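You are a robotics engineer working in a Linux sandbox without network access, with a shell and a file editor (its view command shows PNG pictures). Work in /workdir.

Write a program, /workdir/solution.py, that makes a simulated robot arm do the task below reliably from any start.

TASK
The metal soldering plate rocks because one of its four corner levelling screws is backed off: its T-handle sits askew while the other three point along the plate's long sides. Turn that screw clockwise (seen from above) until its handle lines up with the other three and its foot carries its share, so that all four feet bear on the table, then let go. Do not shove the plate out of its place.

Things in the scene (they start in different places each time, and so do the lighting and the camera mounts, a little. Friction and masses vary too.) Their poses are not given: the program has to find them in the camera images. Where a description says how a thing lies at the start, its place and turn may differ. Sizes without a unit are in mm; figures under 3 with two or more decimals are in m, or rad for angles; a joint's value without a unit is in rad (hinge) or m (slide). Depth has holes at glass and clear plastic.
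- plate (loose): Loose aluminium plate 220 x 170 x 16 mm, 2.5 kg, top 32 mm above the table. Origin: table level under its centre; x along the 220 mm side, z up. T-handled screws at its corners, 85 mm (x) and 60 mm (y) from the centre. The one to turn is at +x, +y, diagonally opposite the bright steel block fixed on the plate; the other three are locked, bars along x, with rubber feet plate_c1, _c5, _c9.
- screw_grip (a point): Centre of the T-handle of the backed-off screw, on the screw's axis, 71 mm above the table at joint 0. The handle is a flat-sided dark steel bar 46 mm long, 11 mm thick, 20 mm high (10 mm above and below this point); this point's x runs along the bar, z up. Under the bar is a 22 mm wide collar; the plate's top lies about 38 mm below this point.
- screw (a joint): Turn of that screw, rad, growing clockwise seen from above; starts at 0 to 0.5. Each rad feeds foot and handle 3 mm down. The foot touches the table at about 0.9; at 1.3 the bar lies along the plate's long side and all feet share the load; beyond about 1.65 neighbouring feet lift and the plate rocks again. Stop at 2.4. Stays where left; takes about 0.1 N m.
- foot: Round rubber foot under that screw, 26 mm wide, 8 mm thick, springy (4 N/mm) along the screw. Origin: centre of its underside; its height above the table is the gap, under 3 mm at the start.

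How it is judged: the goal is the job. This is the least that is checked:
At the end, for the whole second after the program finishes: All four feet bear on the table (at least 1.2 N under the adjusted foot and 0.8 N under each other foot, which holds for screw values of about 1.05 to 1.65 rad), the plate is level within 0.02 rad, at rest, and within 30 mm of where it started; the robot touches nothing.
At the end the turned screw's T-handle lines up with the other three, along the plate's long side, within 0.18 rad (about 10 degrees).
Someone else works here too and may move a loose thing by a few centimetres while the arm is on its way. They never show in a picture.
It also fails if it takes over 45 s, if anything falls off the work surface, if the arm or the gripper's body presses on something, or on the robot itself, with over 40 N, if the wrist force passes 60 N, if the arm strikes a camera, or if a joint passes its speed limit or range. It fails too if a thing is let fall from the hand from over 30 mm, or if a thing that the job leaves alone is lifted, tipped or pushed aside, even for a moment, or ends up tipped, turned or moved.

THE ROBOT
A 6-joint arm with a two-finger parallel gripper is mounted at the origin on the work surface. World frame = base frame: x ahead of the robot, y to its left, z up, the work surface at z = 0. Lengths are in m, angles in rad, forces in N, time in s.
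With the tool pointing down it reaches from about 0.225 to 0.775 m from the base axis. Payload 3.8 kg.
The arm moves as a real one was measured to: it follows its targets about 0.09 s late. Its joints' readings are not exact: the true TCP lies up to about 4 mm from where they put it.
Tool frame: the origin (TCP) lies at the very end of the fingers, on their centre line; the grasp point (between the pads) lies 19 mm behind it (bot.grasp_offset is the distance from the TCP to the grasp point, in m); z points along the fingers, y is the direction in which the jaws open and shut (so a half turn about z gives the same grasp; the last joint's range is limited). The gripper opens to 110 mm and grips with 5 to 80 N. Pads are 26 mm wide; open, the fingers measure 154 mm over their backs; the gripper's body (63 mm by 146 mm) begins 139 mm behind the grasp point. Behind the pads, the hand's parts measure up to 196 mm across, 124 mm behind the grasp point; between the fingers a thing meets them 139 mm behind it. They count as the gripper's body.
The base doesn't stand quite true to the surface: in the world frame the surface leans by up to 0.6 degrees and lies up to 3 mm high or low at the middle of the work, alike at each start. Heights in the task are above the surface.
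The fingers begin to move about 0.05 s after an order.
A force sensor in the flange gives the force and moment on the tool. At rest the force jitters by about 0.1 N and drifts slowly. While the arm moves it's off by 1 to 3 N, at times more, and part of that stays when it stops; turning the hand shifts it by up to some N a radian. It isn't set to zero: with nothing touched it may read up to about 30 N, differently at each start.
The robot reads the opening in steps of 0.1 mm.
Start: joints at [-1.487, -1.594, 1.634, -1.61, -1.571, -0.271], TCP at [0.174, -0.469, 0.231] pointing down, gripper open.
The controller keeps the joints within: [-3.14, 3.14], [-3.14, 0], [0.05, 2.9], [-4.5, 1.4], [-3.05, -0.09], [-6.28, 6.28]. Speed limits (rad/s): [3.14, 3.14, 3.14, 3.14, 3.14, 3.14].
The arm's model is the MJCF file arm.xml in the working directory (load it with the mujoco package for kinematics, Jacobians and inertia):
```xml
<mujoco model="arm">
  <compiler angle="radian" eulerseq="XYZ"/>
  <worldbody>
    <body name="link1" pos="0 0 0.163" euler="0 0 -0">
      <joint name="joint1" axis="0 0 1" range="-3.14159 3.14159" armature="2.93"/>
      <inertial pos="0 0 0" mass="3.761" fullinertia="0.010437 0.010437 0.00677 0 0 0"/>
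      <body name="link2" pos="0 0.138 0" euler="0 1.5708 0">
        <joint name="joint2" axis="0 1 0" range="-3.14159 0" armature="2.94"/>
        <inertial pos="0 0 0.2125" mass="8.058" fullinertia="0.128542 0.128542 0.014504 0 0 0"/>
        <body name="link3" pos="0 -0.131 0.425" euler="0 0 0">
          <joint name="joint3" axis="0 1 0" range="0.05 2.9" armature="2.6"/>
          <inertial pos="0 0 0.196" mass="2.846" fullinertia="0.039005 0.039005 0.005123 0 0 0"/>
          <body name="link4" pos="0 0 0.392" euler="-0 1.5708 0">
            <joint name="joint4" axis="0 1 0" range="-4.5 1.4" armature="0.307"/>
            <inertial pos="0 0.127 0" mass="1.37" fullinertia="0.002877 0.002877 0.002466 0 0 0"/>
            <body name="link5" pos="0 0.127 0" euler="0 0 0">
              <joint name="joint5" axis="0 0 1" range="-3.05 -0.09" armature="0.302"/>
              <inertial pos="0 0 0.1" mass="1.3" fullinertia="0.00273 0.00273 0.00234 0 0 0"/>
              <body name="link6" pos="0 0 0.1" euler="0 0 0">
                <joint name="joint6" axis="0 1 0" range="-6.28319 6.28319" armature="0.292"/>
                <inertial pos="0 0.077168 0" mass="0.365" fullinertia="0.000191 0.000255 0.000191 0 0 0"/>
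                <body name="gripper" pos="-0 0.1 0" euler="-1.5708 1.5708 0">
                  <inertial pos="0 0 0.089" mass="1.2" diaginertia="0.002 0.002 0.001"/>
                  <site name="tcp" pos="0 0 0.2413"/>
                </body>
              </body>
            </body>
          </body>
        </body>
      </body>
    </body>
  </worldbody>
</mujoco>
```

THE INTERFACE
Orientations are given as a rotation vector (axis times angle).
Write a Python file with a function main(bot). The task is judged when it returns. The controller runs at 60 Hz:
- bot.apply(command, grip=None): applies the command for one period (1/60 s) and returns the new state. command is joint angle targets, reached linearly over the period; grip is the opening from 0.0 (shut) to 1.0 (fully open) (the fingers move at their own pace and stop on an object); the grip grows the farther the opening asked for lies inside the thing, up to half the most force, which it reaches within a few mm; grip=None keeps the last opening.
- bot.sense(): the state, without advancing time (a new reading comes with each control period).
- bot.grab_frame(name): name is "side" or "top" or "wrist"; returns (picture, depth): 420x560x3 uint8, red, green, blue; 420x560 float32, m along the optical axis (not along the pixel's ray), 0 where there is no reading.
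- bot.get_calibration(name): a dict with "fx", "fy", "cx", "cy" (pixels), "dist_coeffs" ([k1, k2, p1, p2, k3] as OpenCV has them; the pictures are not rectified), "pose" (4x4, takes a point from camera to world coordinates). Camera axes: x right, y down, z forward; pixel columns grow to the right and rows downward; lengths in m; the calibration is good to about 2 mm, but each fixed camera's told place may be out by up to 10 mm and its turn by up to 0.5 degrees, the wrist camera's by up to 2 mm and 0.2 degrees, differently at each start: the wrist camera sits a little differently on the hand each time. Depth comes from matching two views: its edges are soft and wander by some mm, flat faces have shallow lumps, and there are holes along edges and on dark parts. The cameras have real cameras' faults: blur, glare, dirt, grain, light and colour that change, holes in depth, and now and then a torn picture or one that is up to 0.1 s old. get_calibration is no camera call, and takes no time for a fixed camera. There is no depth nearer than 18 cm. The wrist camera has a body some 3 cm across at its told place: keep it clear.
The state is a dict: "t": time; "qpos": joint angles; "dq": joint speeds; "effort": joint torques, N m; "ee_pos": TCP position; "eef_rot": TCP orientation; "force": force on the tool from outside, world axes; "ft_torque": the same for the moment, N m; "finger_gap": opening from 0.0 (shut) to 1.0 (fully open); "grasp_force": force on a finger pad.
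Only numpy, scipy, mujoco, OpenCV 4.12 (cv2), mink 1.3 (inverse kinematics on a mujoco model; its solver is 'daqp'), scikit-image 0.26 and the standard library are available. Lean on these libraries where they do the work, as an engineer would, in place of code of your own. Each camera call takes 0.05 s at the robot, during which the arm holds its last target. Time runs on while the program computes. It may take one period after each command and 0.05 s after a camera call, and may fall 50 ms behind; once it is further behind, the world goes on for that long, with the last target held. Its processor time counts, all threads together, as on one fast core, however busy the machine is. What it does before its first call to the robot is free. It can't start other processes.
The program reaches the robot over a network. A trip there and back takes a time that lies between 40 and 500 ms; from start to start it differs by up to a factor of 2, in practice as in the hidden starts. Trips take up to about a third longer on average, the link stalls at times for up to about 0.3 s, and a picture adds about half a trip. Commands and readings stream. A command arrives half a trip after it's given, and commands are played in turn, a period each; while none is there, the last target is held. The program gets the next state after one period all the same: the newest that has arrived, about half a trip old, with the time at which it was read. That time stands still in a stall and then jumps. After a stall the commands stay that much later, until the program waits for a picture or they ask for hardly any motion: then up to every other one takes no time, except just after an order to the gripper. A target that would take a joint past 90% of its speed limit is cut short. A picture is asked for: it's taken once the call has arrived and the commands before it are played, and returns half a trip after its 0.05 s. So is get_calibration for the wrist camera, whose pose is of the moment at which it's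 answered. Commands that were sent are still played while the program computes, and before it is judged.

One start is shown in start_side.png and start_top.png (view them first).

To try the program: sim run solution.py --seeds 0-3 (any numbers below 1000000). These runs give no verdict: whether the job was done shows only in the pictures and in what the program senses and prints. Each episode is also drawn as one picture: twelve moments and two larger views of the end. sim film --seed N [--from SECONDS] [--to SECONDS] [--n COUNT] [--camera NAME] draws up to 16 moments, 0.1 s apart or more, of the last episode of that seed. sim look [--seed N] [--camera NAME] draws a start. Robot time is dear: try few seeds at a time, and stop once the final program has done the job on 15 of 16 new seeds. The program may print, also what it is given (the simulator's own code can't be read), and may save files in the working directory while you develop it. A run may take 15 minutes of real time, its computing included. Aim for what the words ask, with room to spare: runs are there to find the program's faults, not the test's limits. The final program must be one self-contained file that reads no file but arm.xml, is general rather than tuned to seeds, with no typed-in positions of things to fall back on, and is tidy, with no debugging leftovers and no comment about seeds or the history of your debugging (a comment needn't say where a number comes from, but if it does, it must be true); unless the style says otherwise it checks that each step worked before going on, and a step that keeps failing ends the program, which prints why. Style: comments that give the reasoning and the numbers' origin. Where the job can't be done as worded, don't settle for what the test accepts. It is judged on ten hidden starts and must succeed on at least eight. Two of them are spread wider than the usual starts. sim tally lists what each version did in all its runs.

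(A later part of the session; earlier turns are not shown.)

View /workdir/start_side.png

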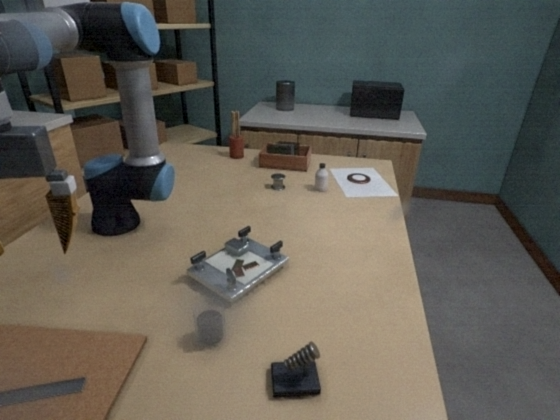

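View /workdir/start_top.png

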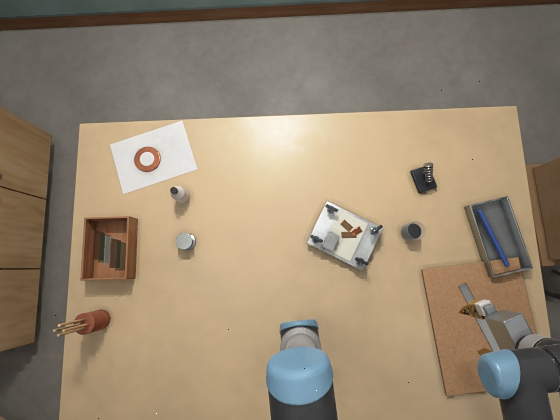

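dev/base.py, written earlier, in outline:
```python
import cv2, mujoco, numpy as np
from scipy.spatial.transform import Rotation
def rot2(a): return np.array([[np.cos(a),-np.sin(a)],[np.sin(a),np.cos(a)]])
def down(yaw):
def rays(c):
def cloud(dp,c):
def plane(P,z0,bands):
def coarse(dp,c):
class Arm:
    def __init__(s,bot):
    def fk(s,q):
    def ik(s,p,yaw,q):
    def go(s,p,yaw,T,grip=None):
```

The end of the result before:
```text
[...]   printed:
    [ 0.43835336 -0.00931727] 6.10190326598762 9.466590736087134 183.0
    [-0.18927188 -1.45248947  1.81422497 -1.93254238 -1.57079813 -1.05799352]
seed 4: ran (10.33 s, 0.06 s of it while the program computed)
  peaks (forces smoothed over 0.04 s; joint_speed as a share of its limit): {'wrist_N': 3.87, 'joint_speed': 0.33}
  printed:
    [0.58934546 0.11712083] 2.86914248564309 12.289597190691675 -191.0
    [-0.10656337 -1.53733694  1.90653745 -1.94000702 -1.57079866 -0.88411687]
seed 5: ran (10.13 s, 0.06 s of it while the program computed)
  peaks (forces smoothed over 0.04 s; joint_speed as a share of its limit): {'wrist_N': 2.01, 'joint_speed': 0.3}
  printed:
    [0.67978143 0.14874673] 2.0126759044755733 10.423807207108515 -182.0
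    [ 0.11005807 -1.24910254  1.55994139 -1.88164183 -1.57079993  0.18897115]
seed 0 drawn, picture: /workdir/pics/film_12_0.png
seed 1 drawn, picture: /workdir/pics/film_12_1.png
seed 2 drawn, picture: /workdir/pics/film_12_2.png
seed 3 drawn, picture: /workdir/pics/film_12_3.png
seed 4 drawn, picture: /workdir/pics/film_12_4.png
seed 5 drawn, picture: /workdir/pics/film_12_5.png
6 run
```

```bash
cd /workdir/dev; cat > v1.py <<'E'
from base import *
import pickle,glob
rows=[]
for f in sorted(glob.glob('s1_*')):
    D=pickle.load(open(f,'rb'));r=[]
    print(f,coarse(*D[0][1:3])[:2],coarse(*D[1][1:3])[:2])
    for i in (1,4):
        im,dp,c,s=D[i];P=cloud(dp,c)
        h=cv2.applyColorMap(np.clip((P[...,2]+.01)/.11*255,0,255).astype('u1'),cv2.COLORMAP_TURBO);h[dp==0]=0
        r+=[im[...,::-1],h]
    rows.append(np.hstack(r))
cv2.imwrite('a.png',np.vstack(rows[:3]));cv2.imwrite('b.png',np.vstack(rows[3:]))
E
python v1.py
```

View /workdir/dev/a.png

View /workdir/dev/b.png

View /workdir/pics/film_12_2.png

```text
s1_0.438_-0.009.pkl (array([ 0.43835336, -0.00931727]), np.float64(6.10190326598762)) (array([ 0.43320441, -0.00301246]), np.float64(6.1000381211181836))
s1_0.557_0.006.pkl (array([0.55686584, 0.00587746]), np.float64(1.3260362431242376)) (array([0.55151953, 0.00069357]), np.float64(1.3313777453226097))
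s1_0.573_0.047.pkl (array([0.57341504, 0.04723294]), np.float64(0.5995478688296146)) (array([0.5732348 , 0.03279547]), np.float64(0.5875232304547161))
s1_0.589_0.117.pkl (array([0.58934546, 0.11712083]), np.float64(2.86914248564309)) (array([0.58485504, 0.11255692]), np.float64(2.8946182846307877))
s1_0.616_-0.001.pkl (array([ 0.61599719, -0.00084081]), np.float64(2.6625711333187585)) (array([ 0.60899713, -0.00085048]), np.float64(2.629817580862146))
s1_0.680_0.149.pkl (array([0.67978143, 0.14874673]), np.float64(2.0126759044755733)) (array([0.67700464, 0.15026431]), np.float64(2.0251754177623464))
```

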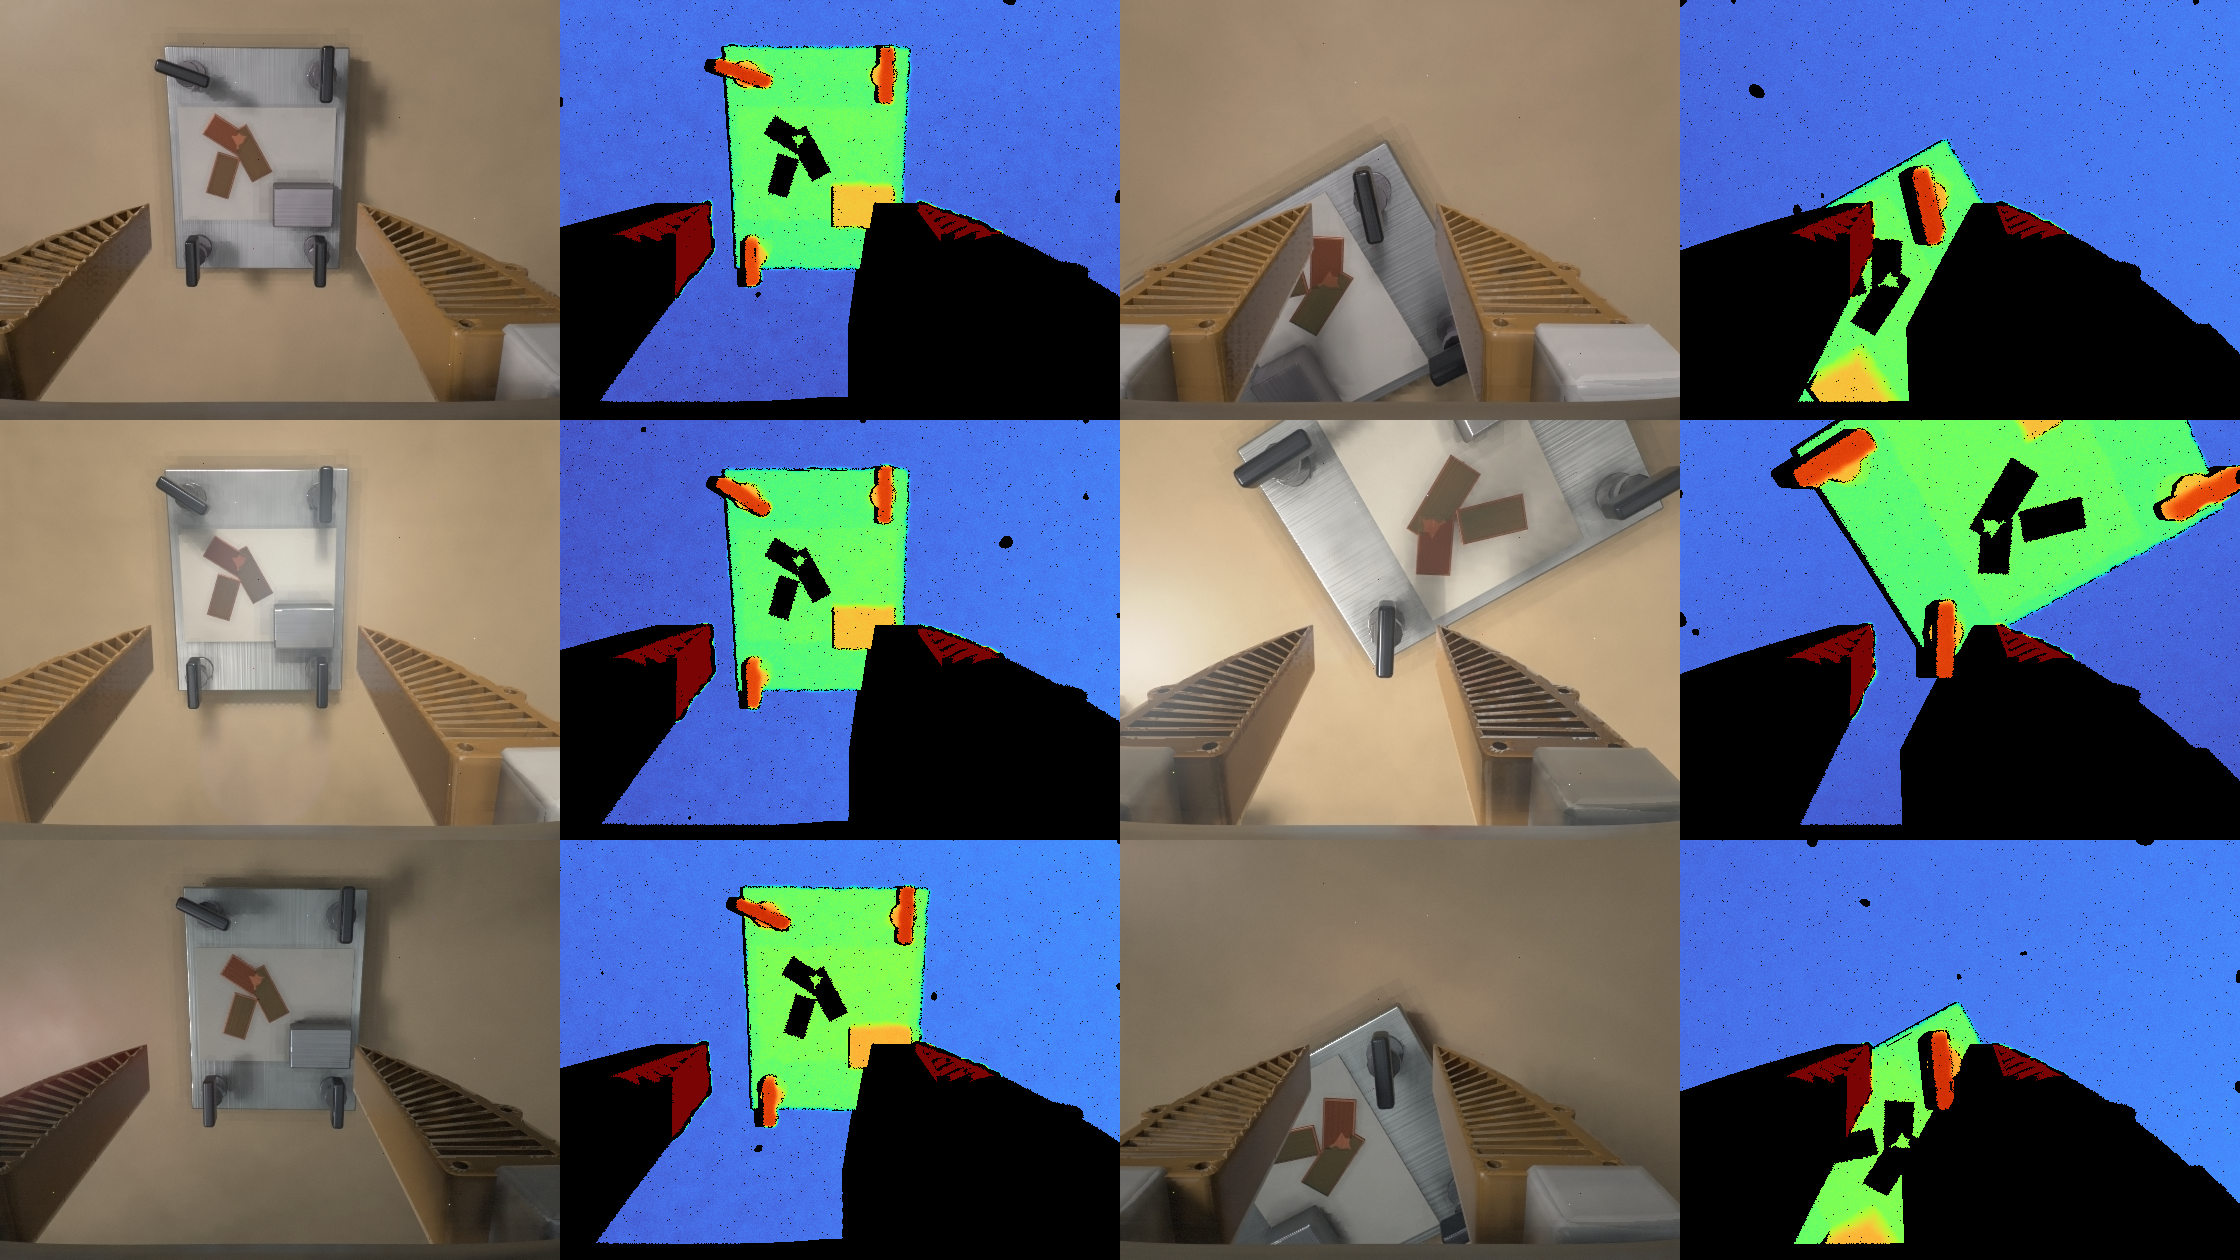

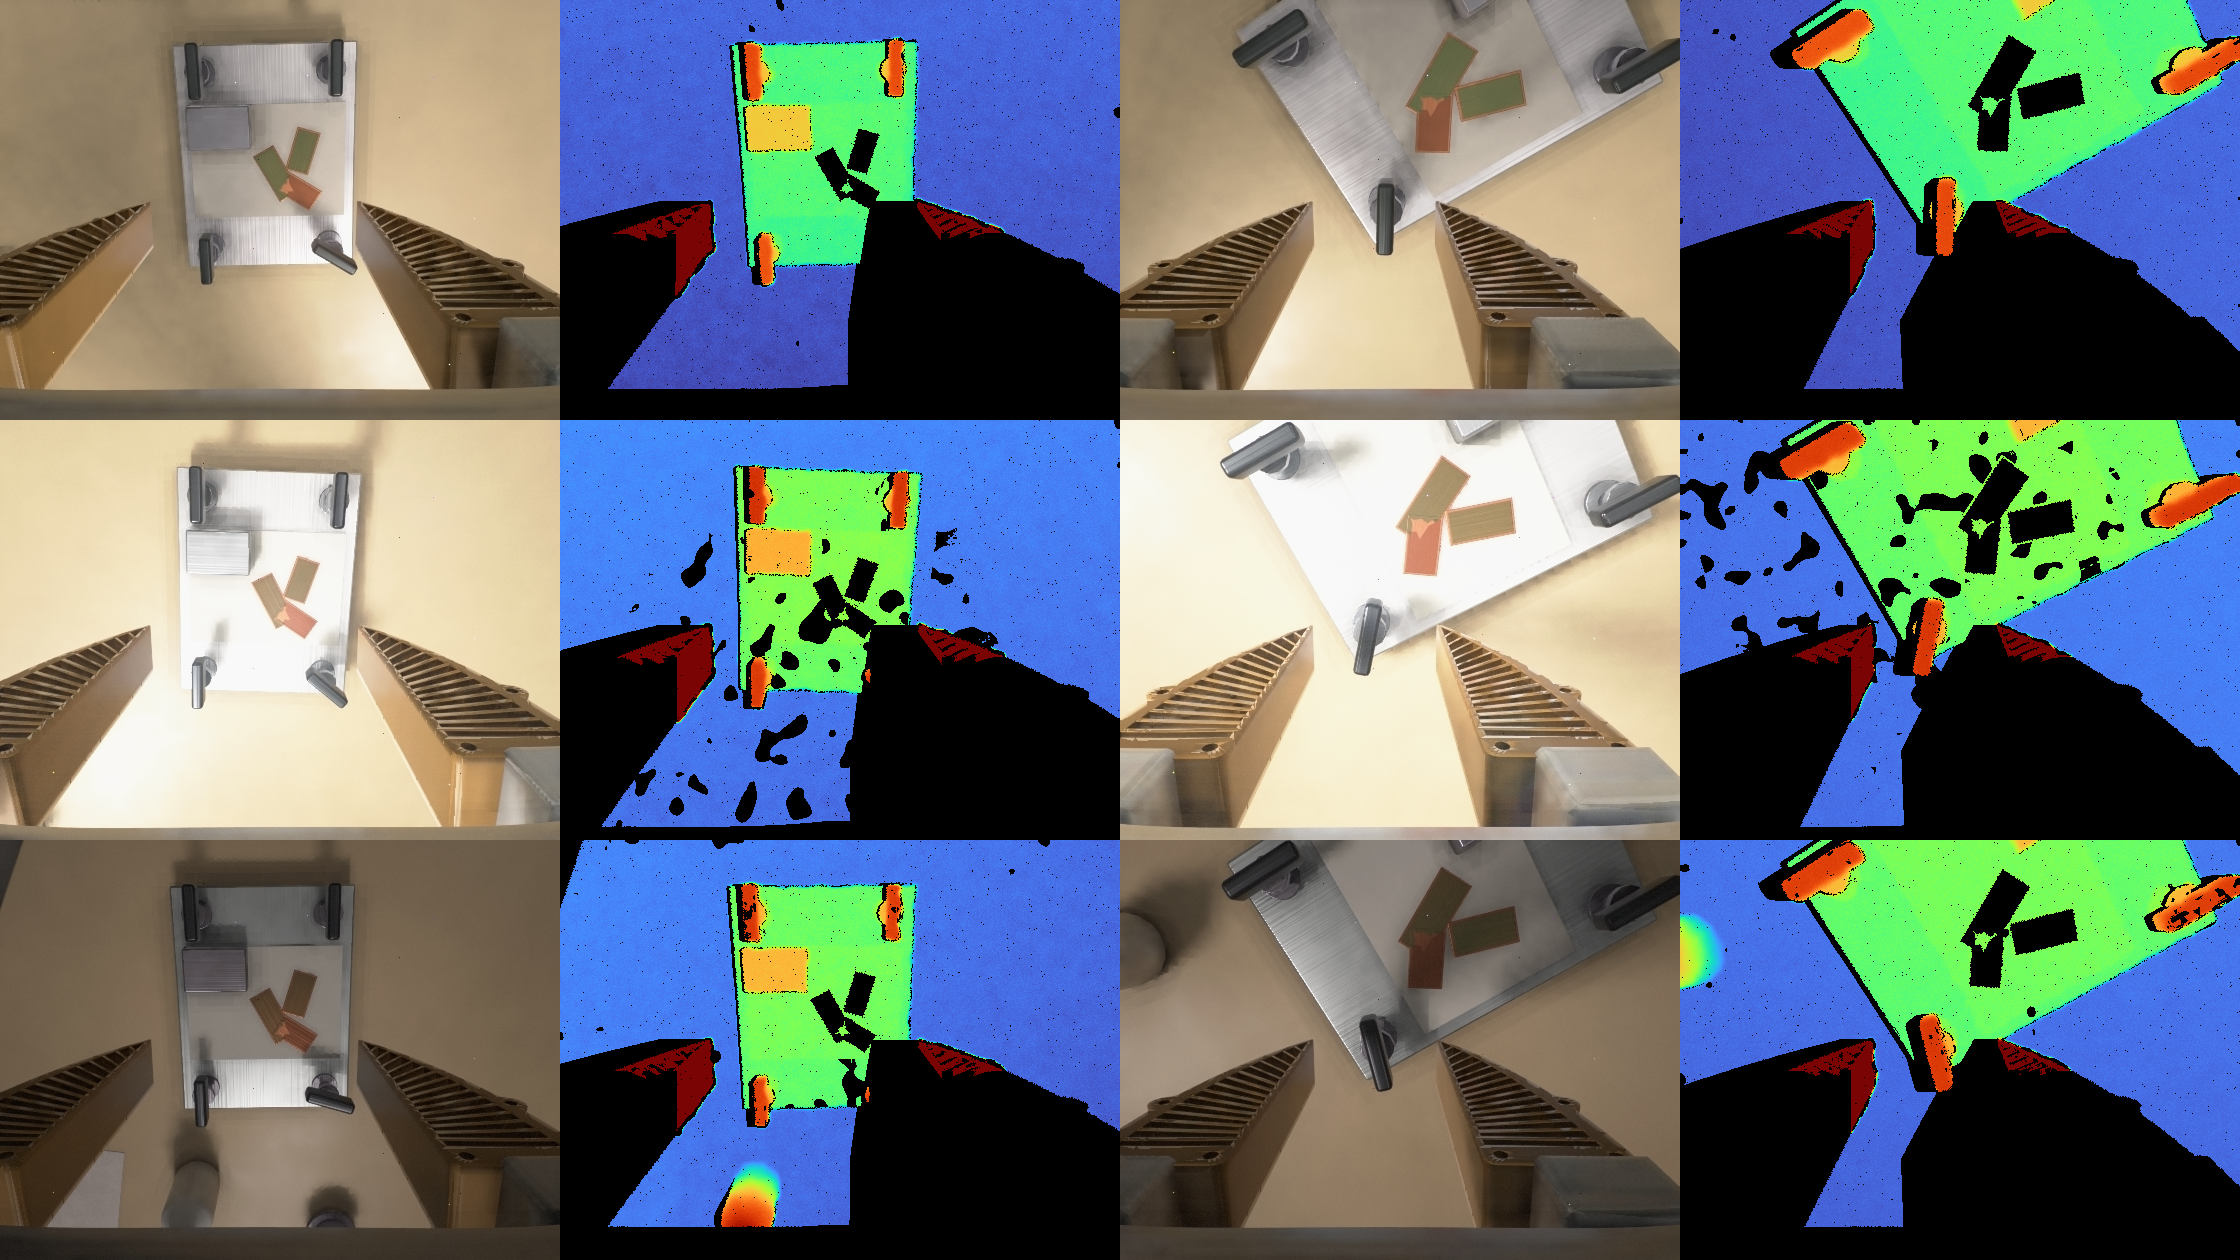

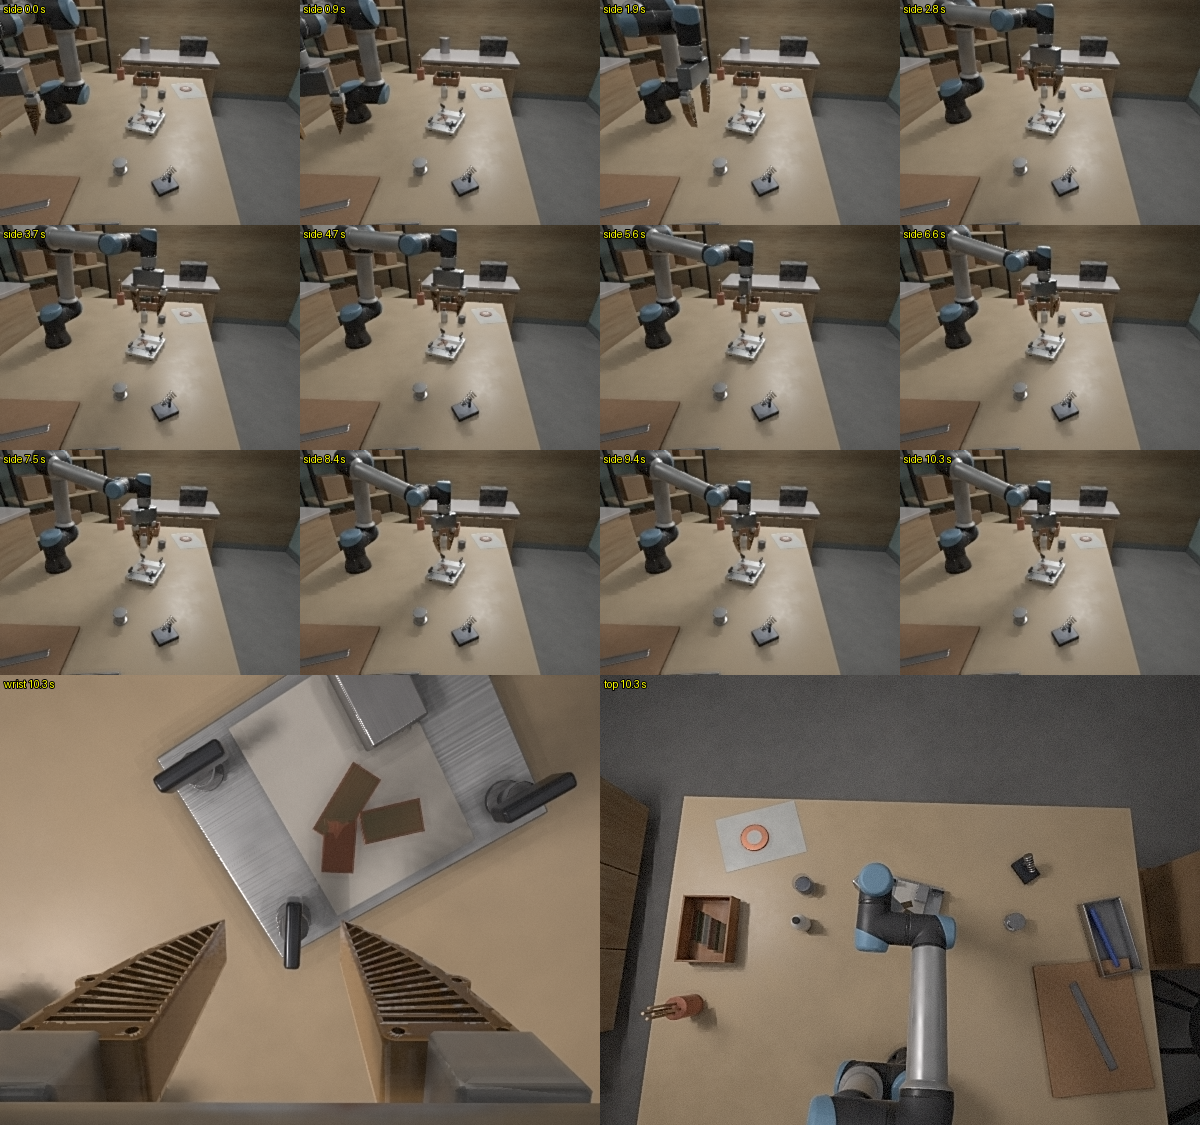

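```bash
cd /workdir/dev; cat > v2.py <<'E'
from base import *
import pickle,glob
rows=[]
for f in sorted(glob.glob('s1_*')):
    D=pickle.load(open(f,'rb'));r=[]
    xy,ang=coarse(*D[1][1:3])[:2]
    for i in (1,3,4):
        im,dp,c,s=D[i];P=cloud(dp,c)
        T=np.eye(4);T[:3,:3]=Rotation.from_rotvec(s['eef_rot']).as_matrix();T[:3,3]=s['ee_pos']
        w=plane(P[dp>0][::7],0,(.02,.008,.004));h=P[...,2]-P[...,:2]@w[:2]-w[2]
        L=(P[...,:2]-xy)@rot2(ang);ok=dp>0
        pl=ok&(abs(L[...,0])>.07)&(abs(L[...,0])<.1)&(abs(L[...,1])<.03)
        hs=[]
        for sx,sy in((1,1),(1,-1),(-1,1),(-1,-1)):
            k=ok&(np.hypot(L[...,0]-sx*.085,L[...,1]-sy*.06)<.03)&(h>.06)&(h<.095)
            hs.append(np.percentile(h[k],75)*1000 if k.sum()>50 else 0)
        k=ok&(h>.05)&(abs(L[...,0])<.055)&(abs(L[...,1])<.09)&(h<.07)
        print(f[3:],i,((np.linalg.inv(T)@c['pose'])[:3,3]*1000).round(2),(w*1000).round(1),(np.median(h[pl])*1000).round(1),np.round(hs,1),s['force'].round(1), (np.percentile(np.c_[L[k],h[k]],[2,98],axis=0)*1000).round().tolist() if i==1 else '')
    im,dp,c,s=D[4];P=cloud(dp,c);h=cv2.applyColorMap(np.clip((P[...,2]-.05)/.04*255,0,255).astype('u1'),cv2.COLORMAP_TURBO);h[dp==0]=0
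    rows.append(cv2.resize(np.vstack([im[150:270,220:300,::-1],h[150:270,220:300]]),None,fx=4,fy=4,interpolation=0))
cv2.imwrite('a.png',np.hstack(rows))
E
python v2.py 2>/dev/null
```

View /workdir/dev/a.png

```text
0.438_-0.009.pkl 1 [ -72.97  -10.71 -221.17] [ 9.  -3.5 -0. ] 32.1 [80.4 78.2 78.2  0. ] [ 2.  -0.1 -0.3] [[-50.0, -70.0, 51.0], [-12.0, -17.0, 60.0]]
0.438_-0.009.pkl 3 [ -72.97  -10.71 -221.17] [ 8.  -4.8  0.7] 32.1 [80.5 77.4  0.   0. ] [ 1.  -1.3  0.9] 
0.438_-0.009.pkl 4 [ -72.97  -10.71 -221.18] [ 8.2 -4.7  0.7] 32.4 [80.6  0.   0.   0. ] [ 0.6 -1.5  0.4] 
0.557_0.006.pkl 1 [ -72.97  -10.71 -221.16] [11.3 -5.6 -2.2] 32.0 [79.8 77.9 77.8  0. ] [ -3.9  -1.  -13.8] [[-52.0, -69.0, 52.0], [-14.0, -16.0, 59.0]]
0.557_0.006.pkl 3 [ -72.98  -10.71 -221.19] [ 9.8 -4.9 -0.9] 32.1 [79.6 78.1 77.7  0. ] [  0.1  -2.4 -13.8] 
0.557_0.006.pkl 4 [ -72.98  -10.72 -221.17] [ 9.8 -5.1 -0.9] 32.0 [79.6 78.1 77.6  0. ] [ -0.4  -2.6 -13.5] 
0.573_0.047.pkl 1 [ -72.98  -10.7  -221.17] [ 9.  -4.5  1.6] 31.8 [79.9 77.4 77.5  0. ] [ 1.5  1.8 -3.9] [[-46.0, -69.0, 51.0], [-10.0, -16.0, 59.0]]
0.573_0.047.pkl 3 [ -72.97  -10.71 -221.17] [10.2 -5.4  1. ] 31.9 [79.9  0.   0.   0. ] [-6.3  3.2 -4. ] 
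0.573_0.047.pkl 4 [ -72.98  -10.71 -221.17] [10.3 -5.   0.8] 31.9 [80.  0.  0.  0.] [-5.5  2.9 -3.4] 
0.589_0.117.pkl 1 [ -72.97  -10.71 -221.17] [10.2 -2.8 -3.8] 32.2 [ 0.  78.3 77.9 78.2] [-6.4 -3.4 -3.6] [[-54.0, -71.0, 53.0], [-21.0, -16.0, 60.0]]
0.589_0.117.pkl 3 [ -72.97  -10.7  -221.17] [ 9.2 -4.5 -2.9] 32.1 [79.9 78.4 78.   0. ] [-2.6 -0.7 -3.1] 
0.589_0.117.pkl 4 [ -72.97  -10.71 -221.17] [ 9.3 -4.7 -2.8] 32.1 [80.  78.3 78.   0. ] [-1.9 -0.  -3.2] 
0.616_-0.001.pkl 1 [ -72.97  -10.71 -221.17] [11.3 -1.9  0.3] 31.9 [77.1 77.6 77.4 78. ] [ -3.2   8.3 -16.5] [[-54.0, -71.0, 53.0], [-19.0, -16.0, 59.0]]
0.616_-0.001.pkl 3 [ -72.97  -10.71 -221.17] [ 7.9 -3.3  2. ] 31.8 [79.2 77.6 77.5  0. ] [ -7.6  -1.  -16. ] 
0.616_-0.001.pkl 4 [ -72.97  -10.71 -221.17] [ 7.8 -3.4  1.9] 31.9 [79.3 77.6 77.5  0. ] [ -7.9  -1.4 -15.7] 
0.680_0.149.pkl 1 [ -72.98  -10.71 -221.17] [11.3 -3.  -1.5] 32.0 [ 0.  77.6 77.7 77.9] [  1.7 -12.2  -2.8] [[-55.0, -71.0, 53.0], [-20.0, -17.0, 59.0]]
0.680_0.149.pkl 3 [ -72.97  -10.71 -221.18] [11.3 -3.1 -1.4] 31.9 [80.3 77.8 77.6  0. ] [ -0.2 -15.6  -2. ] 
0.680_0.149.pkl 4 [ -72.97  -10.7  -221.17] [11.4 -3.2 -1.6] 31.9 [80.2 77.8 77.4  0. ] [ -0.5 -14.7  -2. ]
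```

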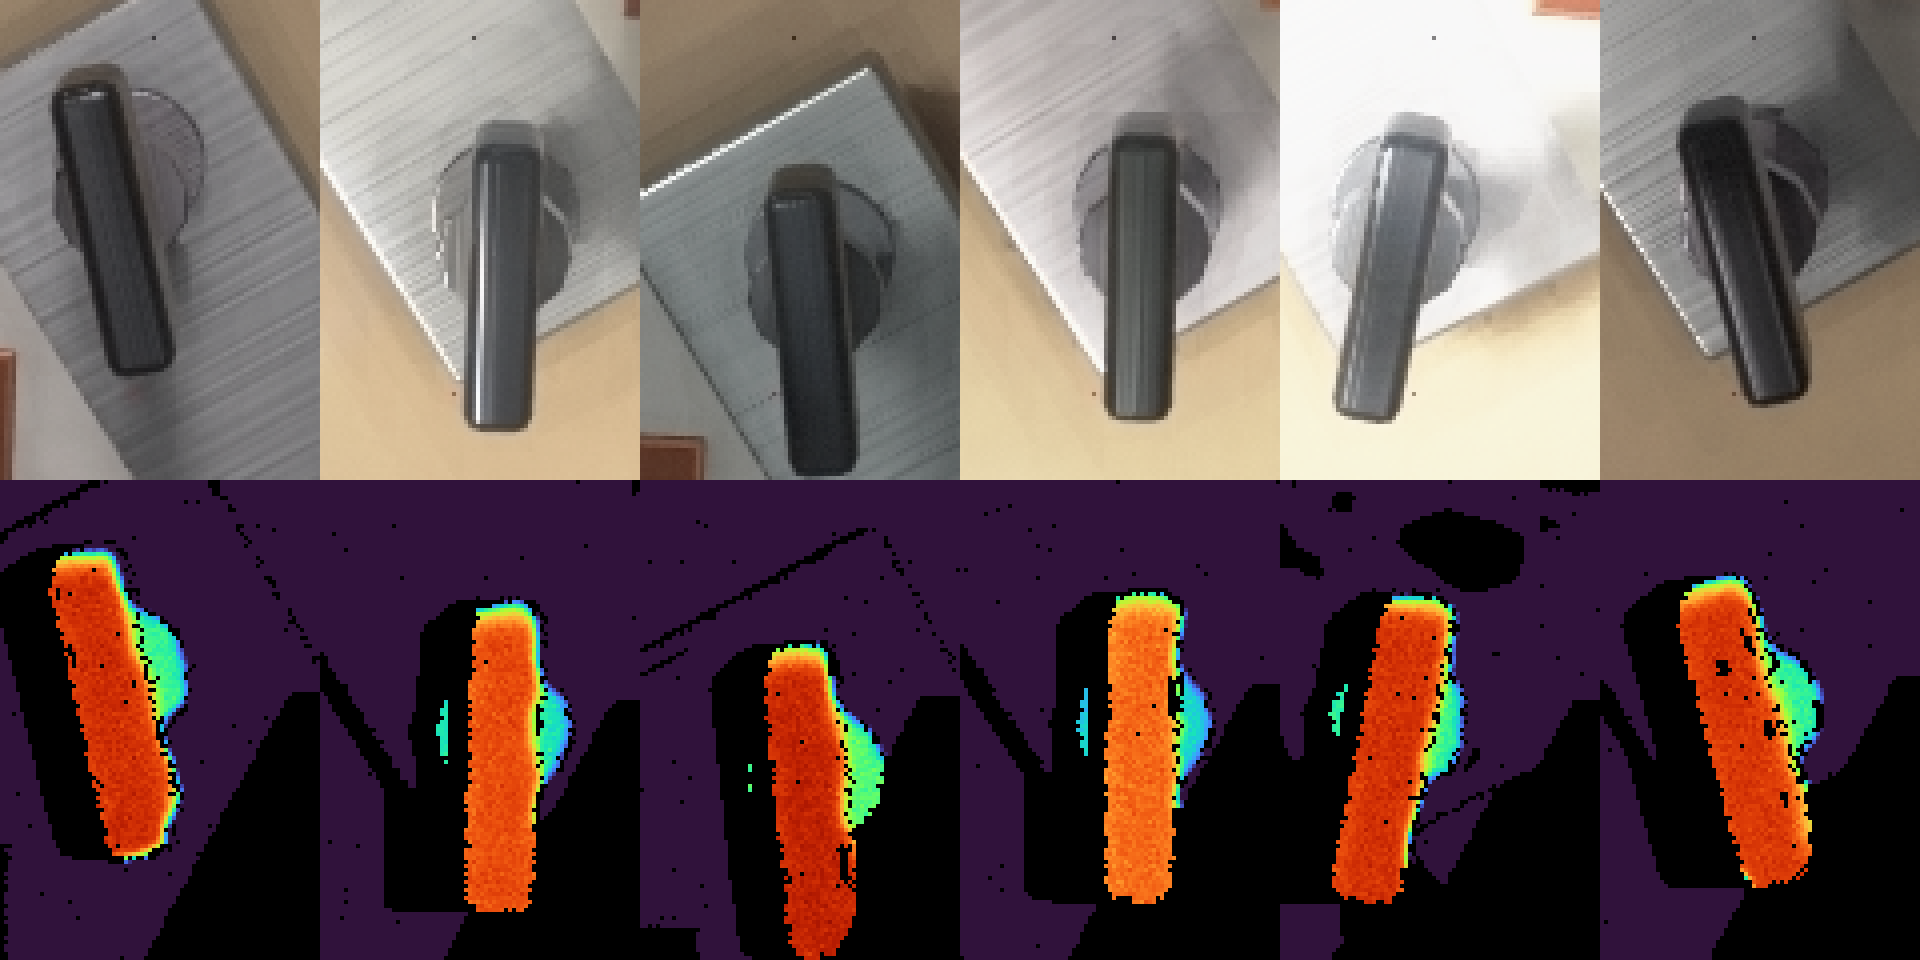

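```bash
cd /workdir; cat > solution.py <<'E'
"""Level the soldering plate by turning its backed-off screw.

The top camera finds the plate roughly; the wrist camera measures it and the askew
T-handle. The hand takes the bar by its flat sides, turns about the screw's axis until
the bar lies along the plate, lets go and measures the result. With the bar along the
plate the screw is at 1.3 rad, where the task says that all four feet share the load.

All measuring is done in depth, which changes far less with the light than colour does.
Units are m, rad, N and s. Yaw grows anticlockwise seen from above.
"""
from dataclasses import dataclass

import cv2
import mujoco
import numpy as np
from scipy.optimize import least_squares
from scipy.spatial.transform import Rotation
from scipy.special import expit

# From the task's description.
RATE = 60
TIME_LIMIT = 45.0
FULL_OPENING = 0.110
PLATE_SIZE = np.array([0.220, 0.170])
PLATE_TOP = 0.032
SCREW_ON_PLATE = np.array([0.085, 0.060])
BAR_SIZE = np.array([0.046, 0.011])
BAR_TOP = 0.081                 # above the table, with the screw at 0
SCREW_LEVEL = 1.3               # the screw's turn when its bar lies along the plate
SCREW_STOP = 2.4
FEED = 0.003                    # downward, per rad of clockwise turn

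# Chosen.
SURVEY_HEIGHT = 0.25            # of the TCP: over the clutter, with the whole plate in view
SURVEY_REACH = (0.28, 0.76)     # inside the arm's 0.225 to 0.775 m
HOVER = 0.025                   # fingertips above the bar for a close look
# The fingers and their stereo shadow hide the picture's lower half. With the hand this far
# past a thing, along the tool's x, the thing shows in the upper half.
LOOK_PAST = 0.035
BITE = 0.014                    # fingertips below the bar's top: 6 mm clear of the collar
STRADDLE = 0.045                # opening round the bar: 17 mm to spare on either side
SQUEEZE = 0.006                 # opening asked for in the grip, 5 mm inside the bar
TOUCH_FORCE = 8.0               # well above the sensor's 1 to 3 N error after a move
JAM_FORCE = 35.0                # well below the 60 N that the wrist may bear
ALIGNED = 0.06                  # a third of the 0.18 rad allowed
TRIES = 3
TURN_TIME = 13.0                # to allow for one grip, turn and check on a slow link


class Failure(Exception):
    """A step that did not work; the message says why."""


def rot2(yaw):
    c, s = np.cos(yaw), np.sin(yaw)
    return np.array([[c, -s], [s, c]])


def heading(yaw):
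    return np.array([np.cos(yaw), np.sin(yaw)])


def wrap(angle, period=2 * np.pi):
    return (angle + period / 2) % period - period / 2


# ---------------------------------------------------------------- seeing

@dataclass
class Plate:
    xy: np.ndarray
    yaw: float

    def local(self, xy):
        return (xy - self.xy) @ rot2(self.yaw)

    @property
    def screw_xy(self):
        return self.xy + rot2(self.yaw) @ SCREW_ON_PLATE


@dataclass
class Bar:
    top: np.ndarray             # centre of the top face, in the world
    yaw: float
    askew: float                # clockwise turn still needed to lie along the plate


class View:
    """A depth picture as world points with their heights above the table."""

    def __init__(self, depth, calibration, pose):
        matrix = np.array([[calibration["fx"], 0, calibration["cx"]],
                           [0, calibration["fy"], calibration["cy"]], [0, 0, 1]])
        rays, _ = cv2.initInverseRectificationMap(
            matrix, np.asarray(calibration["dist_coeffs"], float), None, np.eye(3),
            depth.shape[::-1], cv2.CV_32FC2)
        self.eye = pose[:3, 3]
        self.rays = rays.reshape(-1, 2) @ pose[:3, :2].T + pose[:3, 2]
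        self.valid = depth.ravel() > 0
        self.points = self.eye + self.rays * depth.reshape(-1, 1)
        self.table = self._fit_table()
        self.height = self.points[:, 2] - self.table_z(self.points[:, :2])

    def _fit_table(self):
        """Plane z = a x + b y + c. Fitted in every picture, it absorbs the table's lean
        and the camera's error in height and tilt. The first band leaves out the plate."""
        points = self.points[self.valid][::11]
        basis = np.column_stack([points[:, :2], np.ones(len(points))])
        plane = np.zeros(3)
        for band in (0.020, 0.015, 0.010, 0.006, 0.004):
            near = np.abs(points[:, 2] - basis @ plane) < band
            if near.sum() < 200:
                raise Failure("the table does not show in depth")
            plane = np.linalg.lstsq(basis[near], points[near, 2], rcond=None)[0]
        return plane

    def table_z(self, xy):
        return xy @ self.table[:2] + self.table[2]

    def cut(self, height):
        """Where each pixel's ray crosses the given height above the table. Unlike the
        points themselves, this is free of depth noise, and holes have a place too."""
        drop = self.table_z(self.eye[:2]) + height - self.eye[2]
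        slope = self.rays[:, 2] - self.rays[:, :2] @ self.table[:2]
        return self.eye[:2] + self.rays[:, :2] * (drop / slope)[:, None]


def fit_rectangle(xy, inside, weight, size, start, blurs):
    """Pose (x, y, yaw) of a rectangle that best parts the inside samples from the others,
    and the weighted share of samples that it leaves on the wrong side. A wide blur of its
    outline pulls it in from afar; a narrow one then makes the fit exact."""
    def cover(pose, blur):
        local = (xy - pose[:2]) @ rot2(pose[2])
        return expit((size / 2 - np.abs(local)) / blur).prod(axis=1)

    root = np.sqrt(weight)
    pose = np.asarray(start, float)
    for blur in blurs:
        pose = least_squares(lambda p: root * (cover(p, blur) - inside), pose,
                             x_scale=[1, 1, 2 / size[0]], ftol=1e-4, max_nfev=25).x
    covered = cover(pose, blurs[-1]) > 0.5
    misfit = weight[covered != inside].sum() / max(weight[covered | inside].sum(), 1)
    return pose, misfit


def refine_plate(view, guess):
    """Fit the plate's outline near a guess. One corner with its two edges is enough."""
    xy = view.cut(PLATE_TOP)
    # The margin of 50 mm covers a plate that someone has moved by a few centimetres.
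    near = view.valid & (np.abs(guess.local(xy)) < PLATE_SIZE / 2 + 0.05).all(axis=1)
    # Higher things (handles, block, clutter, fingers) hide what is behind them: no vote.
    on_top = np.abs(view.height - PLATE_TOP) < 0.008
    votes = np.flatnonzero(near & (on_top | (view.height < PLATE_TOP - 0.008)))
    if on_top[votes].sum() < 800:
        raise Failure("too little of the plate shows")
    votes = np.random.default_rng(0).permutation(votes)[:12000]
    pose, misfit = fit_rectangle(xy[votes], on_top[votes], np.ones(len(votes)), PLATE_SIZE,
                                 [*guess.xy, guess.yaw], blurs=(0.006, 0.0015))
    if misfit > 0.2:
        raise Failure(f"the plate's outline fits badly ({misfit:.0%} wrong)")
    return Plate(pose[:2], pose[2])


def orient_plate(view, plate):
    """Settle the half turn that the outline leaves open: the block is at -x, -y."""
    local = plate.local(view.points[:, :2])
    # The block's top is about 59 mm up (measured); the handles keep beyond |x| = 60 mm.
    raised = (view.valid & (np.abs(view.height - 0.059) < 0.012)
              & (np.abs(local) < [0.055, PLATE_SIZE[1] / 2]).all(axis=1))
    behind = np.sum(raised & (local < 0).all(axis=1))
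    ahead = np.sum(raised & (local > 0).all(axis=1))
    if max(behind, ahead) < 3 * min(behind, ahead) + 20:
        raise Failure("the block on the plate does not show")
    return plate if behind > ahead else Plate(plate.xy, plate.yaw + np.pi)


def find_plate(view):
    """Search the arm's reach for a plate-sized patch at plate height with table round it."""
    cell, reach, half = 0.005, 0.95, 32
    xy = view.points[:, :2]
    use = view.valid & (np.linalg.norm(xy, axis=1) < reach)
    height = view.height[use]
    vote = (np.abs(height - PLATE_TOP) < 0.010).astype(np.float32) - (height < 0.016)
    grid = np.zeros((int(2 * reach / cell) + 1,) * 2, np.float32)
    grid[tuple(((xy[use] + reach) / cell).astype(int).T)] = vote

    offsets = cell * np.stack(np.mgrid[-half:half + 1, -half:half + 1], axis=-1)
    candidates = []
    for yaw in np.radians(np.arange(0, 180, 10)):
        outside = (np.abs(offsets @ rot2(yaw)) - PLATE_SIZE / 2).max(axis=-1)
        template = np.select([outside < 0, outside < 0.015], [1, -1]).astype(np.float32)
        _, score, _, (col, row) = cv2.minMaxLoc(cv2.matchTemplate(grid, template, cv2.TM_CCORR))
        candidates.append((score, yaw, row, col))
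    _, yaw, row, col = max(candidates)
    guess = Plate((np.array([row, col]) + half + 0.5) * cell - reach, yaw)
    return orient_plate(view, refine_plate(view, guess))


def measure_bar(view, plate):
    """Fit the top face of the handle that stands on the plate's +x, +y screw."""
    near = np.linalg.norm(view.points[:, :2] - plate.screw_xy, axis=1) < 0.032
    # Over the screw's whole travel the bar's top stays within 8 mm under BAR_TOP.
    upper = view.valid & near & (np.abs(view.height - (BAR_TOP - 0.004)) < 0.008)
    if upper.sum() < 60:
        raise Failure("the handle does not show")
    top = np.median(view.height[upper])
    xy = view.cut(top)
    along = np.linalg.eigh(np.cov(xy[upper].T))[1][:, -1]

    votes = np.linalg.norm(xy - plate.screw_xy, axis=1) < 0.036
    inside = view.valid & (np.abs(view.height - top) < 0.004)
    # A hole is mostly the bar's stereo shadow, but may be dark steel: a weak "outside".
    weight = np.where(view.valid, 1.0, 0.25)
    pose, misfit = fit_rectangle(xy[votes], inside[votes], weight[votes], BAR_SIZE,
                                 [*plate.screw_xy, np.arctan2(along[1], along[0])],
                                 blurs=(0.002, 0.001))
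    if misfit > 0.6 or np.linalg.norm(pose[:2] - plate.screw_xy) > 0.006:
        raise Failure("the handle and the plate's outline disagree")
    # The bar looks the same after a half turn, but the screw's travel is less than that.
    middle = SCREW_LEVEL - SCREW_STOP / 2
    askew = middle + wrap(pose[2] - plate.yaw - middle, np.pi)
    return Bar(np.append(pose[:2], view.table_z(pose[:2]) + top), plate.yaw + askew, askew)


# ---------------------------------------------------------------- moving

class Robot:
    """The arm, its tool always pointing down; yaw is the heading of the tool's x."""

    def __init__(self, bot):
        self.model = mujoco.MjModel.from_xml_path("arm.xml")
        self.data = mujoco.MjData(self.model)
        self.bot = bot
        self.state = bot.sense()
        self.q = self.state["qpos"].copy()
        tool = self.tool_pose(self.q)
        self.position, self.yaw = tool[:3, 3], np.arctan2(tool[1, 0], tool[0, 0])
        self.opening = FULL_OPENING
        # Asked once, at rest: the camera is fixed to the hand, and each call costs a trip.
        self.wrist = bot.get_calibration("wrist")
        self.tool_to_camera = np.linalg.inv(tool) @ self.wrist["pose"]

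    def tool_pose(self, q):
        self.data.qpos[:] = q
        mujoco.mj_kinematics(self.model, self.data)
        tcp, pose = self.data.site("tcp"), np.eye(4)
        pose[:3, :3], pose[:3, 3] = tcp.xmat.reshape(3, 3), tcp.xpos
        return pose

    def solve(self, position, yaw, q):
        """Newton steps from a nearby q, which keeps the arm on its branch."""
        wanted = Rotation.from_euler("xz", [np.pi, yaw]).as_matrix()
        jacobian = np.zeros((6, 6))
        low, high = self.model.jnt_range.T
        for _ in range(20):
            pose = self.tool_pose(q)
            error = np.append(position - pose[:3, 3],
                              Rotation.from_matrix(wanted @ pose[:3, :3].T).as_rotvec())
            if np.linalg.norm(error) < 1e-5 and np.all((low < q) & (q < high)):
                return q
            mujoco.mj_comPos(self.model, self.data)
            mujoco.mj_jacSite(self.model, self.data, jacobian[:3], jacobian[3:],
                              self.model.site("tcp").id)
            q = q + np.linalg.solve(jacobian, error)
        raise Failure(f"{np.round(position, 3)} is out of reach")

    def tick(self):
        self.state = self.bot.apply(self.q, self.opening / FULL_OPENING)

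    def command(self, position, yaw):
        self.q = self.solve(position, yaw, self.q)
        self.position, self.yaw = position, yaw
        self.tick()

    def move(self, position, yaw, speed):
        """Go at a mean speed, round the base rather than past it, and wait to arrive."""
        def polar(p):
            return np.array([np.hypot(p[0], p[1]), np.arctan2(p[1], p[0]), p[2]])

        start, end = polar(self.position), polar(position)
        start_yaw, turn = self.yaw, wrap(yaw - self.yaw)
        swing = end[1] - start[1]
        # The profile peaks at 1.9 times its mean: 1.2 rad/s keeps the joints under 75%.
        duration = max(0.4, np.linalg.norm(position - self.position) / speed,
                       abs(swing) / 1.2, abs(turn - swing) / 1.2)
        for share in smooth_steps(duration):
            radius, azimuth, z = start + share * (end - start)
            self.command(np.append(radius * heading(azimuth), z), start_yaw + share * turn)
        self.settle()

    def wait_for(self, condition, complaint):
        """Hold until the readings, which come late, show the condition. The 2.5 s cover
        the slowest trip, a stall and the fingers' travel."""
        for _ in range(int(2.5 * RATE)):
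            self.tick()
            if condition(self.state):
                return
        raise Failure(complaint)

    def settle(self):
        self.wait_for(lambda s: (np.abs(s["qpos"] - self.q).max() < 0.002
                                 and np.abs(s["dq"]).max() < 0.01),
                      "the arm does not reach its target")

    def force(self):
        """The wrist force, averaged over 0.1 s; only its changes mean anything."""
        readings = []
        for _ in range(RATE // 10):
            self.tick()
            readings.append(self.state["force"])
        return np.mean(readings, axis=0)

    def open_to(self, opening):
        self.opening = opening
        self.wait_for(lambda s: abs(s["finger_gap"] * FULL_OPENING - opening) < 0.004,
                      "the fingers do not open")

    def look(self, camera, measure):
        """Apply measure to a new view, taken at rest. A picture may be faulty: try again."""
        for _ in range(TRIES):
            _, depth = self.bot.grab_frame(camera)
            self.state = self.bot.sense()
            if camera == "wrist":
                calibration = self.wrist
                pose = self.tool_pose(self.state["qpos"]) @ self.tool_to_camera
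            else:
                calibration = self.bot.get_calibration(camera)
                pose = calibration["pose"]
            try:
                return measure(View(depth, calibration, pose))
            except Failure as failure:
                reason = failure
        raise Failure(f"{camera} camera: {reason}")


def smooth_steps(duration):
    """Minimum-jerk progress from 0 to 1, one value per control period."""
    steps = int(np.ceil(duration * RATE))
    u = np.arange(1, steps + 1) / steps
    return u ** 3 * (10 - 15 * u + 6 * u ** 2)


# ---------------------------------------------------------------- the job

def survey(robot, plate):
    """Measure the whole plate and its handle, the plate lying across the wrist picture."""
    yaw = plate.yaw + np.pi / 2
    xy = plate.xy + LOOK_PAST * heading(yaw)
    xy *= np.clip(np.linalg.norm(xy), *SURVEY_REACH) / np.linalg.norm(xy)
    robot.opening = FULL_OPENING
    robot.move(np.append(xy, SURVEY_HEIGHT), yaw, speed=0.25)

    def measure(view):
        found = orient_plate(view, refine_plate(view, plate))
        return found, measure_bar(view, found)
    return robot.look("wrist", measure)


def inspect(robot, plate, bar):
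    """Measure again from just above the bar, until two looks agree on where it is.

    The tool's x is laid along the bar in the sense that puts the camera over the plate.
    This close to the grip, the joints' reading error is the same for look and grip."""
    def measure(view):
        found = refine_plate(view, plate)
        return found, measure_bar(view, found)

    for _ in range(TRIES):
        robot.opening = STRADDLE
        robot.move(bar.top + np.append(LOOK_PAST * heading(bar.yaw), HOVER), bar.yaw, speed=0.12)
        expected = bar.top
        try:
            plate, bar = robot.look("wrist", measure)
        except Failure as failure:
            print(f"Lost the plate ({failure}); looking from higher up.")
            plate, bar = survey(robot, plate)
            continue
        if np.linalg.norm(bar.top - expected) < 0.008:
            return plate, bar
        print("The plate has been moved; looking again.")
    raise Failure("no steady measurement of the handle")


def grip(robot, bar):
    """Lower the fingers either side of the bar and close them."""
    robot.move(bar.top + [0, 0, 0.008], bar.yaw, speed=0.05)
    free = robot.force()
    # Readings come too late to stop a move. So pause just past the bar's top, where a
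    # finger that has landed on the bar is pressed in by 3 mm only.
    for depth in (0.003, BITE):
        robot.move(bar.top - [0, 0, depth], bar.yaw, speed=0.025)
        if robot.force()[2] - free[2] > TOUCH_FORCE:
            raise Failure("a finger met something on the way down")
    robot.opening = SQUEEZE
    robot.wait_for(holds_bar, "the fingers did not close on the bar")
    return free


def holds_bar(state):
    gap = state["finger_gap"] * FULL_OPENING
    return state["grasp_force"] > 10 and abs(gap - BAR_SIZE[1]) < 0.004


def turn(robot, bar, free):
    """Turn the hand about the screw's axis, sinking with the thread."""
    start, start_yaw = robot.position, robot.yaw
    for share in smooth_steps(max(0.8, abs(bar.askew) / 0.5)):
        angle = share * bar.askew
        robot.command(start - [0, 0, FEED * angle], start_yaw - angle)
        if np.linalg.norm(robot.state["force"] - free) > JAM_FORCE:
            raise Failure("too much force while turning")
    robot.settle()
    if not holds_bar(robot.state):
        raise Failure("the bar slipped from the fingers")


def let_go(robot, bar):
    """Open before rising, so as not to lift the plate, and rise straight up."""
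    robot.open_to(STRADDLE)
    robot.move(np.append(robot.position[:2], bar.top[2] + HOVER), robot.yaw, speed=0.06)


def level_plate(robot):
    plate, bar = survey(robot, robot.look("top", find_plate))
    plate, bar = inspect(robot, plate, bar)
    home = plate.xy
    for _ in range(TRIES):
        if abs(bar.askew) < ALIGNED or robot.state["t"] > TIME_LIMIT - TURN_TIME:
            break
        print(f"The handle is {bar.askew:+.3f} rad askew; turning it.")
        try:
            turn(robot, bar, grip(robot, bar))
        except Failure as failure:
            print(f"That try stopped: {failure}.")
        let_go(robot, bar)
        plate, bar = inspect(robot, plate, Bar(bar.top, robot.yaw, bar.askew))
    if abs(bar.askew) >= ALIGNED:
        raise Failure(f"out of tries or time with the handle {bar.askew:+.3f} rad askew")
    print(f"Done: the handle is {bar.askew:+.3f} rad from the plate's long side; "
          f"the plate moved {1000 * np.linalg.norm(plate.xy - home):.1f} mm.")


def main(bot):
    cv2.setNumThreads(1)
    try:
        level_plate(Robot(bot))
    except Failure as failure:
        print(f"Gave up: {failure}.")
E
cat > dev/off.py <<'E'
import sys;sys.path.insert(0,'/workdir')
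from solution import *
import pickle,glob,time
cv2.setNumThreads(1)
for f in sorted(glob.glob('/workdir/dev/s1_*')):
    D=pickle.load(open(f,'rb'));V=lambda i:View(D[i][1],D[i][2],D[i][2]['pose'])
    t=time.time();p=find_plate(V(0));print(f[-18:],p,time.time()-t)
    for i in (1,3,4):
        try:
            t=time.time();v=V(i);p=refine_plate(v,p)
            if i==1:p=orient_plate(v,p)
            print('  ',i,(p.xy*1000).round(1),round(p.yaw,3),end=' ');b=measure_bar(v,p);print((b.top*1000).round(1),round(b.askew,3),((b.top[:2]-p.screw_xy)@rot2(b.yaw)*1000).round(1),round(time.time()-t,3))
        except Failure as e:print(e)
E
OMP_NUM_THREADS=1 python dev/off.py
```

```text
1_0.438_-0.009.pkl Plate(xy=array([ 0.43686327, -0.00907667]), yaw=np.float64(6.116373829687712)) 0.27639341354370117
   1 [437.1  -3.6] 6.098 [531.6  39.9  84.4] 1.27 [0.2 0.2] 0.26
   3 [437.6  -3.1] 6.101 [531.7  40.5  84.7] 1.259 [-0.2  0.3] 0.257
   4 [438.8  -3.8] 6.111 [531.8  40.4  84.9] 1.252 [-0.8  0.7] 0.23
s1_0.557_0.006.pkl Plate(xy=array([0.55561417, 0.00732984]), yaw=np.float64(1.338491732359919)) 0.17891907691955566
   1 [551.3   3.6] 1.333 [513.8  99.8  82.2] 1.02 [-1.  -0.1] 0.201
   3 [550.2   6.6] 1.332 [512.6 102.6  82.6] 1.024 [-1.   0.1] 0.194
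   4 [550.5   6.9] 1.337 [511.3 103.1  82.7] 1.047 [0.1 0.7] 0.195
s1_0.573_0.047.pkl Plate(xy=array([0.57108311, 0.04773023]), yaw=np.float64(0.6061343412887363)) 0.16520285606384277
   1 [577.6  36.3] 0.594 [613.8 134.4  85.9] 1.211 [0.9 0.4] 0.232
   3 [577.7  36.6] 0.583 [614.  134.1  85.9] 1.156 [0.8 1.5] 0.21
   4 [576.9  37.3] 0.581 [614.5 133.4  86. ] 1.188 [-0.7  0.6] 0.247
s1_0.589_0.117.pkl Plate(xy=array([0.58563682, 0.11659785]), yaw=np.float64(2.879963044814562)) 0.16515851020812988
   1 [589.4 112.2] 2.893 the handle does not show
   3 [588.6 112.2] 2.891 [492.1  75.6  80.7] 0.973 [-0.8  0. ] 0.157
   4 [588.3 112.5] 2.891 [491.8  75.2  80.9] 1.03 [-0.3  0.7] 0.183
1_0.616_-0.001.pkl Plate(xy=array([6.15578956e-01, 1.24727588e-04]), yaw=np.float64(2.6351002935145753)) 0.20488667488098145
   1 [610.8  -0.8] 2.632 the handle does not show
   3 [609.7  -1.3] 2.632 [506.5 -12.2  84.7] 0.869 [-0.3  0.1] 0.206
   4 [609.4  -1.3] 2.63 [506.9 -12.4  84.6] 0.896 [-0.8  0.8] 0.25
s1_0.680_0.149.pkl Plate(xy=array([0.67721273, 0.14917522]), yaw=np.float64(2.012996573589895)) 0.17119073867797852
   1 [678.3 149.2] 2.021 the handle does not show
   3 [679.2 150.9] 2.026 [588.8 199.9  84.3] 1.278 [-0.7  1.1] 0.176
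   4 [679.1 150.8] 2.027 [587.7 199.7  84.2] 1.282 [0.3 0.9] 0.179
```

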